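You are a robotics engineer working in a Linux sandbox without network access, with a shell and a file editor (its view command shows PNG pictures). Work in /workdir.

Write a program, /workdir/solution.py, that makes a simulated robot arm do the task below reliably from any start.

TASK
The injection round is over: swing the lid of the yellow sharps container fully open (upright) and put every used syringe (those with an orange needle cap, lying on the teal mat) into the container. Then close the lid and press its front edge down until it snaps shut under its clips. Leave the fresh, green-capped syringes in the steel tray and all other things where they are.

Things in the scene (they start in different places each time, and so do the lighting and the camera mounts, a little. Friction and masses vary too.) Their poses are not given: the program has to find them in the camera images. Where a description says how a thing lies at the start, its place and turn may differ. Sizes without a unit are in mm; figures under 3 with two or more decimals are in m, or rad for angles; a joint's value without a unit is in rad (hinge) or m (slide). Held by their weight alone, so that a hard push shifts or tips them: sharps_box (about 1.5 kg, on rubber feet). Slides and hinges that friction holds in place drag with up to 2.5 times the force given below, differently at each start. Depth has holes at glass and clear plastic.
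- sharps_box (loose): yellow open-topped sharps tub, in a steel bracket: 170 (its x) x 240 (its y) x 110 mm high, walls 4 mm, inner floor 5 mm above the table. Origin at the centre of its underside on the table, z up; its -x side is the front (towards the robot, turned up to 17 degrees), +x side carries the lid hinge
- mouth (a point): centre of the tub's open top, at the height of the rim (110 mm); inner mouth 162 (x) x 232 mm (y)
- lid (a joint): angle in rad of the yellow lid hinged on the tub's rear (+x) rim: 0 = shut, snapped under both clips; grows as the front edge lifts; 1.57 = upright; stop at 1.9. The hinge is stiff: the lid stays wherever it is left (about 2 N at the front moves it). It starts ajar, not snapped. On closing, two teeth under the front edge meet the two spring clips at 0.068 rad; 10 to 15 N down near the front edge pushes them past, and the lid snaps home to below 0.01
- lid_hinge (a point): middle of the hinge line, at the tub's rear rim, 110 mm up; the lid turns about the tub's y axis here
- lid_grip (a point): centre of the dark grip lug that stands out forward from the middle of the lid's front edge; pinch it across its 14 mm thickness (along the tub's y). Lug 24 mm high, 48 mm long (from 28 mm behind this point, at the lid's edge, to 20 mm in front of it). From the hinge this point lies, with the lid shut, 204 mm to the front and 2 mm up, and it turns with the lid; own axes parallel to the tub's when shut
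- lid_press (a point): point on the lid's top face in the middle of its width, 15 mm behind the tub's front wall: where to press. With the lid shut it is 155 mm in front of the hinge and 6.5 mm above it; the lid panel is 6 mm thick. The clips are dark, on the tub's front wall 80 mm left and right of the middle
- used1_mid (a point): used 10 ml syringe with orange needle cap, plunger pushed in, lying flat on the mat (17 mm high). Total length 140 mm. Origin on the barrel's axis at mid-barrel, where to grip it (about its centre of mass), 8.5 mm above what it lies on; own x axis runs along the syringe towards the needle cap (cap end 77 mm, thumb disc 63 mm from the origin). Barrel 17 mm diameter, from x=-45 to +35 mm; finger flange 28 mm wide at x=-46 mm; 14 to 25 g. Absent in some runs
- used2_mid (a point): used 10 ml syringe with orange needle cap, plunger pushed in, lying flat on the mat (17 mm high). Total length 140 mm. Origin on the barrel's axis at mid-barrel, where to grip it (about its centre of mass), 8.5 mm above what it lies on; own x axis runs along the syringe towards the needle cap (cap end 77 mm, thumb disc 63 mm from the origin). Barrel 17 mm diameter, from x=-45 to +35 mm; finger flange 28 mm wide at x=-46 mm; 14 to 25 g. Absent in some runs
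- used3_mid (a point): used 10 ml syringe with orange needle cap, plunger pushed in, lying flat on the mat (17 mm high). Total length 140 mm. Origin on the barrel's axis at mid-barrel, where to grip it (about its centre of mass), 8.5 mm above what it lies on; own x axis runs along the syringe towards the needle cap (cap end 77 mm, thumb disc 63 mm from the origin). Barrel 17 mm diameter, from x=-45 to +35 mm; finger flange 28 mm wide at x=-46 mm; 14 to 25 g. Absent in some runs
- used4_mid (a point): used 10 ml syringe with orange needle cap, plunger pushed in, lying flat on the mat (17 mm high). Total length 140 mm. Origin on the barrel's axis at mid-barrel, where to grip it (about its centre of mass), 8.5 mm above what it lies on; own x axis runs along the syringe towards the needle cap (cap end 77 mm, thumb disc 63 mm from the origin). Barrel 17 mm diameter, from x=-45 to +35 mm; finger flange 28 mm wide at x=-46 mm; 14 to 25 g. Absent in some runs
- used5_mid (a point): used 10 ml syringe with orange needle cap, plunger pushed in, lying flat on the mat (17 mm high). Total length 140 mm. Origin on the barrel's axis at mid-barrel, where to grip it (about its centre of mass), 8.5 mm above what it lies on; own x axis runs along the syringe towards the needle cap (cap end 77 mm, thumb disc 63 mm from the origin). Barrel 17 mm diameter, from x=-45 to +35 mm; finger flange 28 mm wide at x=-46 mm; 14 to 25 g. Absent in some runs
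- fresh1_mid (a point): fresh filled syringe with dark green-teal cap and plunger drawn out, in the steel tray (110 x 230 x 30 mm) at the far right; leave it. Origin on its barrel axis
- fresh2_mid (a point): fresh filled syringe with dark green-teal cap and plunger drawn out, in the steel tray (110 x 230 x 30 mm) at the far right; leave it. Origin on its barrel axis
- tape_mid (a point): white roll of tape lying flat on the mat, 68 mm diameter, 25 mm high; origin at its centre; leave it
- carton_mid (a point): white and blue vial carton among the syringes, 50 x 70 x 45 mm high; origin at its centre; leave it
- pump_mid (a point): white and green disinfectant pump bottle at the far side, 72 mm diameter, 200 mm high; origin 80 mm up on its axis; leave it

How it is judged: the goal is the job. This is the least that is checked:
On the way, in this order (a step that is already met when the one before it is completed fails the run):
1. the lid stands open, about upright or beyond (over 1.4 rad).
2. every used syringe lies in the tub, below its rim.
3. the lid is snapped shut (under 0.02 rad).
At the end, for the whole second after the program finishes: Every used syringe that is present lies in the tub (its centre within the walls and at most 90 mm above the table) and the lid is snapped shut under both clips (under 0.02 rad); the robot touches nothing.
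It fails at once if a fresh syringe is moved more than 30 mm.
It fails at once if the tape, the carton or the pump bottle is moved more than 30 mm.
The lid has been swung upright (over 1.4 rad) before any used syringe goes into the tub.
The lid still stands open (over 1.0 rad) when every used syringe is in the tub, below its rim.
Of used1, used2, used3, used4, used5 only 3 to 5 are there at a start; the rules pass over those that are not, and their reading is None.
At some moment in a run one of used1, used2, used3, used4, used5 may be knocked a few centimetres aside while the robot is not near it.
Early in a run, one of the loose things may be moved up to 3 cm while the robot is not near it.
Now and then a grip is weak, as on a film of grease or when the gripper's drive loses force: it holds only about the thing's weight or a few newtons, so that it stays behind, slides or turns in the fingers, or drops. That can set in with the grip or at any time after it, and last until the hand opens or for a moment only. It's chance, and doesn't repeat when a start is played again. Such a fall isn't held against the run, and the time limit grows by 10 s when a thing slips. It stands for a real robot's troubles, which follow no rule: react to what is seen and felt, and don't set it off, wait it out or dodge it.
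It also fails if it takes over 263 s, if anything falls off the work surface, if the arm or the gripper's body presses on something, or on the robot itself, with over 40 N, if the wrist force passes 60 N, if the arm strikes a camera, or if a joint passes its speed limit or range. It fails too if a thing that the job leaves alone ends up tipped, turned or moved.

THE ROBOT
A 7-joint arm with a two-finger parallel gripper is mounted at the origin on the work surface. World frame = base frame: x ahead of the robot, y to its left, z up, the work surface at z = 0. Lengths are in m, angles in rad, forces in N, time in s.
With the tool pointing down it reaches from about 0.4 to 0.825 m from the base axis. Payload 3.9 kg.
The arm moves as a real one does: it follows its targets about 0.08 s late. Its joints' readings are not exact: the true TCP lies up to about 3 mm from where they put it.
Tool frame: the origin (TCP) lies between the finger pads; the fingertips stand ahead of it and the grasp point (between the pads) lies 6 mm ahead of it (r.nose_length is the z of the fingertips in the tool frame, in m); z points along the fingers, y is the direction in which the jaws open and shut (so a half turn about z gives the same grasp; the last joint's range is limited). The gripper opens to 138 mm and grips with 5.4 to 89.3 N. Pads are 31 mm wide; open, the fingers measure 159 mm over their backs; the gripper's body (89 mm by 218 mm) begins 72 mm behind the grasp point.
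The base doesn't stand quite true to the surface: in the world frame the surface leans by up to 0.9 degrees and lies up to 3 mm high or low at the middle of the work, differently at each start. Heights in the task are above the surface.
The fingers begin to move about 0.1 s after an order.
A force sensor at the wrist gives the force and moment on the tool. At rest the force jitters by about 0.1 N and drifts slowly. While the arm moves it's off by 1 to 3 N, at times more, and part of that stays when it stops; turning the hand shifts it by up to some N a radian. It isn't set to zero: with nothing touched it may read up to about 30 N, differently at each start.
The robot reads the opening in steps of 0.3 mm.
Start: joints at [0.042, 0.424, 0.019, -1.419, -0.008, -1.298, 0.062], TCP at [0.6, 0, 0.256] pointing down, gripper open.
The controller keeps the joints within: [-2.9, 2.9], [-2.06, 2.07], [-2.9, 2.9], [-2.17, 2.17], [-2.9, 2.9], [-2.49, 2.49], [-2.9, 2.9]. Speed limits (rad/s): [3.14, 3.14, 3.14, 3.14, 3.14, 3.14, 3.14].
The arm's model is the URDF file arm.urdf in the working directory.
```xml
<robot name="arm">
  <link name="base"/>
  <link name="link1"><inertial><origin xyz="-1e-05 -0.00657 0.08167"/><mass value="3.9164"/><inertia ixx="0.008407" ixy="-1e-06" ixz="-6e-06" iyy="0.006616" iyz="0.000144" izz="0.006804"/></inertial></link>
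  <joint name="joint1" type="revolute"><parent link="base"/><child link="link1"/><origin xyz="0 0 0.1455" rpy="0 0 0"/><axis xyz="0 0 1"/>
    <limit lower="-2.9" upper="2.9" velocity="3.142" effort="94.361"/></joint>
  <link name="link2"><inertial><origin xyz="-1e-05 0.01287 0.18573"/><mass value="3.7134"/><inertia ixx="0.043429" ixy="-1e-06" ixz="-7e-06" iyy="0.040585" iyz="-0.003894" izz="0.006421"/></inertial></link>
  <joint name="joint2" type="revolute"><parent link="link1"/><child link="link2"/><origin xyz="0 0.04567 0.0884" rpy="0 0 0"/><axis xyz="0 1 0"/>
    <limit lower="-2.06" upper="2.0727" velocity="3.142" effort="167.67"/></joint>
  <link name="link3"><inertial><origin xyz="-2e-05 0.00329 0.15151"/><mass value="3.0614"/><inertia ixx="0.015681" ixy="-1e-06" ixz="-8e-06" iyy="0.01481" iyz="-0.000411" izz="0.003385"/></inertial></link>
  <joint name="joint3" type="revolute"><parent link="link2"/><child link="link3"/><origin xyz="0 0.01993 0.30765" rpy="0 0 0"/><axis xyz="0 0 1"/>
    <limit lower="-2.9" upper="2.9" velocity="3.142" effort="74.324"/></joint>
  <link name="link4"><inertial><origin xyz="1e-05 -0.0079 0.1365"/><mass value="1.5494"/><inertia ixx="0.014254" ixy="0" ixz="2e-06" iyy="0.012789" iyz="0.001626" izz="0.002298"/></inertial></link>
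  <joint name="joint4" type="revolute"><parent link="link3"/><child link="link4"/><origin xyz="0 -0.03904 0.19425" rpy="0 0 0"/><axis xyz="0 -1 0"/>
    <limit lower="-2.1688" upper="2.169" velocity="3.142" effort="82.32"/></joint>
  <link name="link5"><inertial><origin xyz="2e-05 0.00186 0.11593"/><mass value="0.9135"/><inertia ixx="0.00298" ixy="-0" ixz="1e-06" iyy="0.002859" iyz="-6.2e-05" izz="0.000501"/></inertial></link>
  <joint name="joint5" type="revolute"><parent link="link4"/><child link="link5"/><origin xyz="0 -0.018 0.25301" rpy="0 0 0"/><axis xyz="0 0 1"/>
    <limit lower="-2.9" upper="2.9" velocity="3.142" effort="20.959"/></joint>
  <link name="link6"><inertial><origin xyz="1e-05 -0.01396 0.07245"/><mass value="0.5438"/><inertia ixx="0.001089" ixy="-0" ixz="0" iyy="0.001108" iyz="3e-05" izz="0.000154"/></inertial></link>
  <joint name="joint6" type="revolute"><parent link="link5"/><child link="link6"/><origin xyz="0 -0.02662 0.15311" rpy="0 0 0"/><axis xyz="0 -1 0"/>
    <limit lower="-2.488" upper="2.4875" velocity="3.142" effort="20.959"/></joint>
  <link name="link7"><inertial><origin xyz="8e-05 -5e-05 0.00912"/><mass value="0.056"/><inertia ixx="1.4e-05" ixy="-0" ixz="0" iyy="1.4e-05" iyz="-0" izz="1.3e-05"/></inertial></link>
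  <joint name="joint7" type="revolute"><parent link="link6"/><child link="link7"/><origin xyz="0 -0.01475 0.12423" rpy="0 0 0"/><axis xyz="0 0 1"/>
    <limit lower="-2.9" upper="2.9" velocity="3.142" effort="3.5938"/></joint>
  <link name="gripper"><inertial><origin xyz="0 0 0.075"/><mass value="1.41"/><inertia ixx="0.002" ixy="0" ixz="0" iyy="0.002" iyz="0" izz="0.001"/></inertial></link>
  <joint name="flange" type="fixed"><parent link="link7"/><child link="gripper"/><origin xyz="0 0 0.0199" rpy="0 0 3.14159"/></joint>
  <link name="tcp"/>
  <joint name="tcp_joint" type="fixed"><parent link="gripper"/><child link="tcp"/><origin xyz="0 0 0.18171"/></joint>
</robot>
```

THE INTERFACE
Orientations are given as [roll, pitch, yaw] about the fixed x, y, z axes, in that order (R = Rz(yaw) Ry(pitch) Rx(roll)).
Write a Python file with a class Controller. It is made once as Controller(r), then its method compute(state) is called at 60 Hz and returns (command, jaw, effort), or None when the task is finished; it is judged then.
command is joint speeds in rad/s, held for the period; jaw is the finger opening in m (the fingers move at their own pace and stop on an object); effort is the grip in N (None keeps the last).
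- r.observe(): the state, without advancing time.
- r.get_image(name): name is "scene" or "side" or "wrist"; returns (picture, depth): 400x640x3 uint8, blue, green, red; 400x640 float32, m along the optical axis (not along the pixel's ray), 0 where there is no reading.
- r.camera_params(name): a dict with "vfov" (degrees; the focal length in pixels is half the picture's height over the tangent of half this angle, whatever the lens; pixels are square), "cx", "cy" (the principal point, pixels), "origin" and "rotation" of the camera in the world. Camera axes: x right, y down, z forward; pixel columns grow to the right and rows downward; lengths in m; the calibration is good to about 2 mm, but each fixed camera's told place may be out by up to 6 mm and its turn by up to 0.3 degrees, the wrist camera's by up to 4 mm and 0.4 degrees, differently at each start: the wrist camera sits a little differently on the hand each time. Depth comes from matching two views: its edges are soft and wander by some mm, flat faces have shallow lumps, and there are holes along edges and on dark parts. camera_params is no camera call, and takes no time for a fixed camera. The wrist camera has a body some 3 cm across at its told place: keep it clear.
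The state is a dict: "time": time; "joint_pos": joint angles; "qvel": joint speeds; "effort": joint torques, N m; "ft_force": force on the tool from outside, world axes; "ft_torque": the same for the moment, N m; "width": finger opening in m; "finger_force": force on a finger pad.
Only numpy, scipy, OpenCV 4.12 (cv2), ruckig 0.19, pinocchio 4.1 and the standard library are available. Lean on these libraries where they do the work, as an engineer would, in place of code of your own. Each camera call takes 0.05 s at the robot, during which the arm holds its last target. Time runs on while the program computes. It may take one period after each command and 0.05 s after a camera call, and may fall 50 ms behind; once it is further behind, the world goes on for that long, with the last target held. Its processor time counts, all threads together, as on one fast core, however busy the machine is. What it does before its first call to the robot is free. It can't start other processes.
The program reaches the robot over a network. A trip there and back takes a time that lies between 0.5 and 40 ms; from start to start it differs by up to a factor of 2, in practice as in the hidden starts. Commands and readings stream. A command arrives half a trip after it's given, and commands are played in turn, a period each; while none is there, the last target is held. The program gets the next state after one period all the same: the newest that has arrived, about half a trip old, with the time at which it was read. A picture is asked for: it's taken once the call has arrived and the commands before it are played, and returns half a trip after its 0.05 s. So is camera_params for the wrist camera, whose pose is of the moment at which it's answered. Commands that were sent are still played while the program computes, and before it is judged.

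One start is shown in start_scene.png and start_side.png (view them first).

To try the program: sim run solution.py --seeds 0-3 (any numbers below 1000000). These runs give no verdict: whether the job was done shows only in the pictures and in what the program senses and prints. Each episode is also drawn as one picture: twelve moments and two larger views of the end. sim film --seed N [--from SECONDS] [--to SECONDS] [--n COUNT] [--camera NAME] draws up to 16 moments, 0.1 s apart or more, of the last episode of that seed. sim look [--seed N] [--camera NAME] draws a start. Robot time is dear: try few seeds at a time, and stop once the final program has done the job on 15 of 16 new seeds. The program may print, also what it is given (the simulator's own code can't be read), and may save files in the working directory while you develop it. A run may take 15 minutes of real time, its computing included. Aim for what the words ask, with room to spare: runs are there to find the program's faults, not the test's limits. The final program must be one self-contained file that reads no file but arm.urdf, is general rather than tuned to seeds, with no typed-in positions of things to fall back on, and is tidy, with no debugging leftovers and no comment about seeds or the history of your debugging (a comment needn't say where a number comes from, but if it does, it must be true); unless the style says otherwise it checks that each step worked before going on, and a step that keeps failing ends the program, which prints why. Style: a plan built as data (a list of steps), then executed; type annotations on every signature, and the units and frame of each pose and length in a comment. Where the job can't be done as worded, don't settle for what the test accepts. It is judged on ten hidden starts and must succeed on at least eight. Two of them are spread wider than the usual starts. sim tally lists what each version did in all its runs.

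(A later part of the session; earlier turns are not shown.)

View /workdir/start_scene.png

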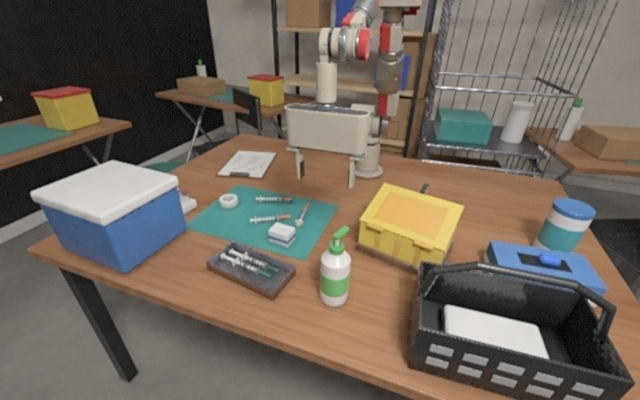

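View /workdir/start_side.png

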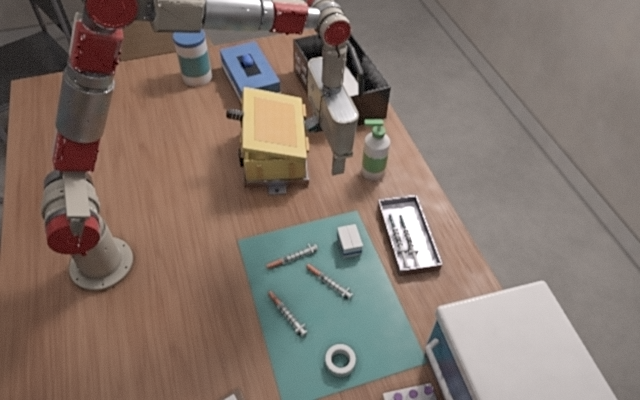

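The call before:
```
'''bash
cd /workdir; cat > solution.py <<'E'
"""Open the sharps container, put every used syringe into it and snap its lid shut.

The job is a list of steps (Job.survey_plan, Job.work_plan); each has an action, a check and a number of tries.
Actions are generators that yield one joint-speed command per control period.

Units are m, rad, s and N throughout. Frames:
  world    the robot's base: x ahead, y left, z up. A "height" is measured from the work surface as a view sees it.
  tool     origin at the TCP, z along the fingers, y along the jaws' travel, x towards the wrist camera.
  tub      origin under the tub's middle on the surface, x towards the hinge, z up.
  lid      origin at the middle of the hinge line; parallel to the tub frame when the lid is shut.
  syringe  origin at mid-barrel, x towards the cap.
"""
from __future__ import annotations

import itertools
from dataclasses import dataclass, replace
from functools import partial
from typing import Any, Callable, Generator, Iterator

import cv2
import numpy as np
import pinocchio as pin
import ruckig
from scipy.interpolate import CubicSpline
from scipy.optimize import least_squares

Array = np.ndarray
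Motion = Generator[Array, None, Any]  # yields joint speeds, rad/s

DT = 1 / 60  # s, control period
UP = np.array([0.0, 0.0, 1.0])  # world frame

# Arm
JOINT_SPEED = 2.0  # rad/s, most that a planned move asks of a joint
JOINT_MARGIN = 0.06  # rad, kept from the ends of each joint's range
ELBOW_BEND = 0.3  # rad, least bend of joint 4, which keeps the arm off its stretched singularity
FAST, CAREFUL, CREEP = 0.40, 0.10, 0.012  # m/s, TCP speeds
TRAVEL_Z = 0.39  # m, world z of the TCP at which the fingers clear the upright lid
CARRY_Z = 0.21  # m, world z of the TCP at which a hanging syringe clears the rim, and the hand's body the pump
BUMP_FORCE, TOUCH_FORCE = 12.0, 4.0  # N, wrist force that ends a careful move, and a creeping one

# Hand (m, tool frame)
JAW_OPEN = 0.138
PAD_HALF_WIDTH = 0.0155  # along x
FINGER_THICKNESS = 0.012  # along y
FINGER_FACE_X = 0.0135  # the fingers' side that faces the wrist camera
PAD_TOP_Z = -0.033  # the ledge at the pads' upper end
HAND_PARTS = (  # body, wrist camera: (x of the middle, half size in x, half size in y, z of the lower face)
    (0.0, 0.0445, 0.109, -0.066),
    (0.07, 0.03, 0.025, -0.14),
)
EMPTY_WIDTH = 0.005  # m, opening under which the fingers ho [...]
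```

View /workdir/dev/v.png

```text
view 0.07469525700000001
[0.0022 0.0005 0.0002] [ 0.     -0.0008 -0.0002]
[ 0.5192 -0.2526]
[0.4545 0.2278]
[0.4679 0.2228 0.004 ] -0.25119060325995574 0.31570079995691785 0.11695091599999996
3 [ 0.4649  0.2131 -0.001 ] -0.24390559692667585 0.3009840248473579 0.1476281020000001
4 [ 0.4649  0.2147 -0.0007] -0.24067152672316527 0.30066155958161406 0.12032271399999983
4 [ 0.4649  0.2147 -0.0007] -0.24056533329567334 0.3007057668510335 0.21366814499999998
4 [ 0.4649  0.2147 -0.0007] -0.240671527264059 0.300661559605971 0.104343772
view 5 0.25407323800000015
    [ 0.5567 -0.4044  0.002 ] -166.3 0.0 True
    [ 0.447  -0.2853  0.004 ] -120.2 0.0 True
    [ 0.413  -0.1962  0.0047] 13.0 0.0 True
    [ 0.7427 -0.122   0.0061] -109.3 0.0 True
    [ 0.5888 -0.1122  0.0046] 18.7 0.0 True
(Pose(pos=array([ 0.447 , -0.2853,  0.0145]), yaw=np.float64(1.042849384891824), pitch=0.0), np.float64(0.041), np.float64(0.007690662390805084)) 0.005471538000000109
(Pose(pos=array([ 0.413 , -0.1962,  0.0152]), yaw=np.float64(0.2277438059790586), pitch=0.0), np.float64(0.041), np.float64(0.007935194064478913)) 0.0030234260000001623
(Pose(pos=array([ 0.5567, -0.4044,  0.0125]), yaw=np.float64(0.2385974481592652), pitch=0.0), np.float64(0.041), np.float64(0.007931937971824852)) 0.006567779999999912
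(Pose(pos=array([ 0.5888, -0.1122,  0.0151]), yaw=np.float64(0.3271175669918778), pitch=0.0), np.float64(0.041), np.float64(0.007905381936175068)) 0.0056464720000000135
None 0.3669501719999999
view 6 0.24685779600000002
    [ 0.5572 -0.4021  0.0032] -166.9 0.0 True
    [ 0.4471 -0.2842  0.0042] -119.9 0.0 True
    [ 0.4155 -0.1939  0.0049] 14.2 0.0 True
    [ 0.5919 -0.1091  0.0053] 19.7 0.0 True
view 7 0.356308748
    [ 0.4505 -0.2839  0.0028] -117.3 0.0 True
    [ 0.4197 -0.1946  0.0048] 13.7 0.0 True
    [ 0.7718 -0.1517  0.0163] 147.2 0.0 False
    [ 0.7627 -0.1377  0.0173] 135.7 0.0 False
    [ 0.7458 -0.1256  0.0155] -108.8 0.0 False
    [ 0.7702 -0.1242  0.0177] 147.9 0.0 False
    [ 0.5961 -0.1099  0.0061] 19.3 0.0 True
    [ 0.7633 -0.095   0.0157] -131.9 0.0 False
view 8 0.53797563
    [ 0.4491 -0.2809  0.0045] -120.7 0.0 True
    [ 0.4166 -0.1917  0.0056] 15.9 0.0 True
    [ 0.7731 -0.1465  0.004 ] 151.3 0.12083841545190442 False
    [ 0.756  -0.1367  0.0116] -121.6 0.0 False
    [ 0.7662 -0.1303  0.0083] 142.6 0.05608156618953019 False
    [ 0.7443 -0.1165  0.0072] 116.8 0.08386168426467654 False
    [ 0.5936 -0.1072  0.0055] 21.6 0.0 True
    [ 0.7542 -0.1069  0.0094] 128.7 0.03185556086460661 False
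    [ 0.7653 -0.1016  0.0112] -136.2 0.0 False
    [ 0.7405 -0.0995  0.0104] 114.6 0.04883258579889711 False
    [ 0.7476 -0.0882  0.0097] 123.8 0.09511946500373308 False
view 0.033771005999999826
[0.0005 0.003  0.0018] [-0.0001 -0.0001  0.0002]
[ 0.5273 -0.2573]
[0.5194 0.2324]
[ 0.5285  0.2415 -0.0008] 0.2539086915356271 0.18432828668008247 0.1370569370000001
3 [ 0.5262  0.2466 -0.0015] 0.2734182165159417 0.19214869586519867 0.10707204400000014
4 [ 0.5258  0.2477 -0.0018] 0.2735433155442291 0.19264867051857693 0.14531783200000037
4 [ 0.5234  0.2446 -0.0018] 0.2862117683610675 0.23506334701360543 0.22205084600000013
4 [ 0.5263  0.2468 -0.0018] 0.2740094839813251 0.19249354220706524 0.14132716499999987
view 5 0.16925183000000033
    [ 0.4675 -0.3706  0.0093] -94.8 0.0 True
    [ 0.6384 -0.2764  0.0069] -104.6 0.0 True
    [ 0.5228 -0.2072  0.0077] 19.2 0.0 True
    [ 0.4762 -0.1664  0.0082] 8.7 0.0 True
    [ 0.5791 -0.0906  0.0063] -14.1 0.0 True
(Pose(pos=array([ 0.4675, -0.3706,  0.0198]), yaw=np.float64(1.4869943929108513), pitch=0.0), np.float64(0.041), np.float64(0.007554684503836454)) 0.006967911000000271
(Pose(pos=array([ 0.4762, -0.1664,  0.0187]), yaw=np.float64(0.15241441237434702), pitch=0.0), np.float64(0.041), np.float64(0.007955058497997405)) 0.004540407000000357
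(Pose(pos=array([ 0.5228, -0.2072,  0.0182]), yaw=np.float64(0.33543424990476955), pitch=0.0), np.float64(0.041), np.float64(0.007900152546738278)) 0.004799664000000092
(Pose(pos=array([ 0.6384, -0.2764,  0.0174]), yaw=np.float64(1.316694826028233), pitch=0.0), np.float64(0.041), np.float64(0.00760577437390124)) 0.007078496000000101
(Pose(pos=array([ 0.5791, -0.0906,  0.0168]), yaw=np.float64(-0.24567165689225645), pitch=0.0), np.float64(0.041), np.float64(0.007925515681222614)) 0.007898434999999537
view 6 0.1836788890000003
    [ 0.4691 -0.3705  0.0093] -93.9 0.0 True
    [ 0.6401 -0.2747  0.0064] -103.8 0.0 True
    [ 0.5254 -0.2056  0.0072] 20.3 0.0 True
    [ 0.4786 -0.165   0.008 ] 9.5 0.0 True
    [ 0.5806 -0.0891  0.0063] -13.3 0.0 True
view 7 0.14865611399999956
    [ 0.6413 -0.2786  0.0066] -102.1 0.0 True
    [ 0.5278 -0.2087  0.0071] 19.8 0.0 True
    [ 0.4816 -0.1684  0.0079] 9.6 0.0 True
    [ 0.5838 -0.0931  0.0059] -12.7 0.0 True
view 8 0.1522307180000002
    [ 0.6446 -0.2699  0.0069] -104.4 0.0 True
    [ 0.5288 -0.2045  0.0077] 21.8 0.0 True
    [ 0.482  -0.164   0.0081] 11.3 0.0 True
    [ 0.5831 -0.0881  0.0066] -11.4 0.0 True
/workdir/solution.py:246: RuntimeWarning: invalid value encountered in divide
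  pixel = np.rint(local[..., :2] / local[..., 2:] * self.focal + self.centre).astype(int)
/workdir/solution.py:246: RuntimeWarning: invalid value encountered in cast
  pixel = np.rint(local[..., :2] / local[..., 2:] * self.focal + self.centre).astype(int)
```

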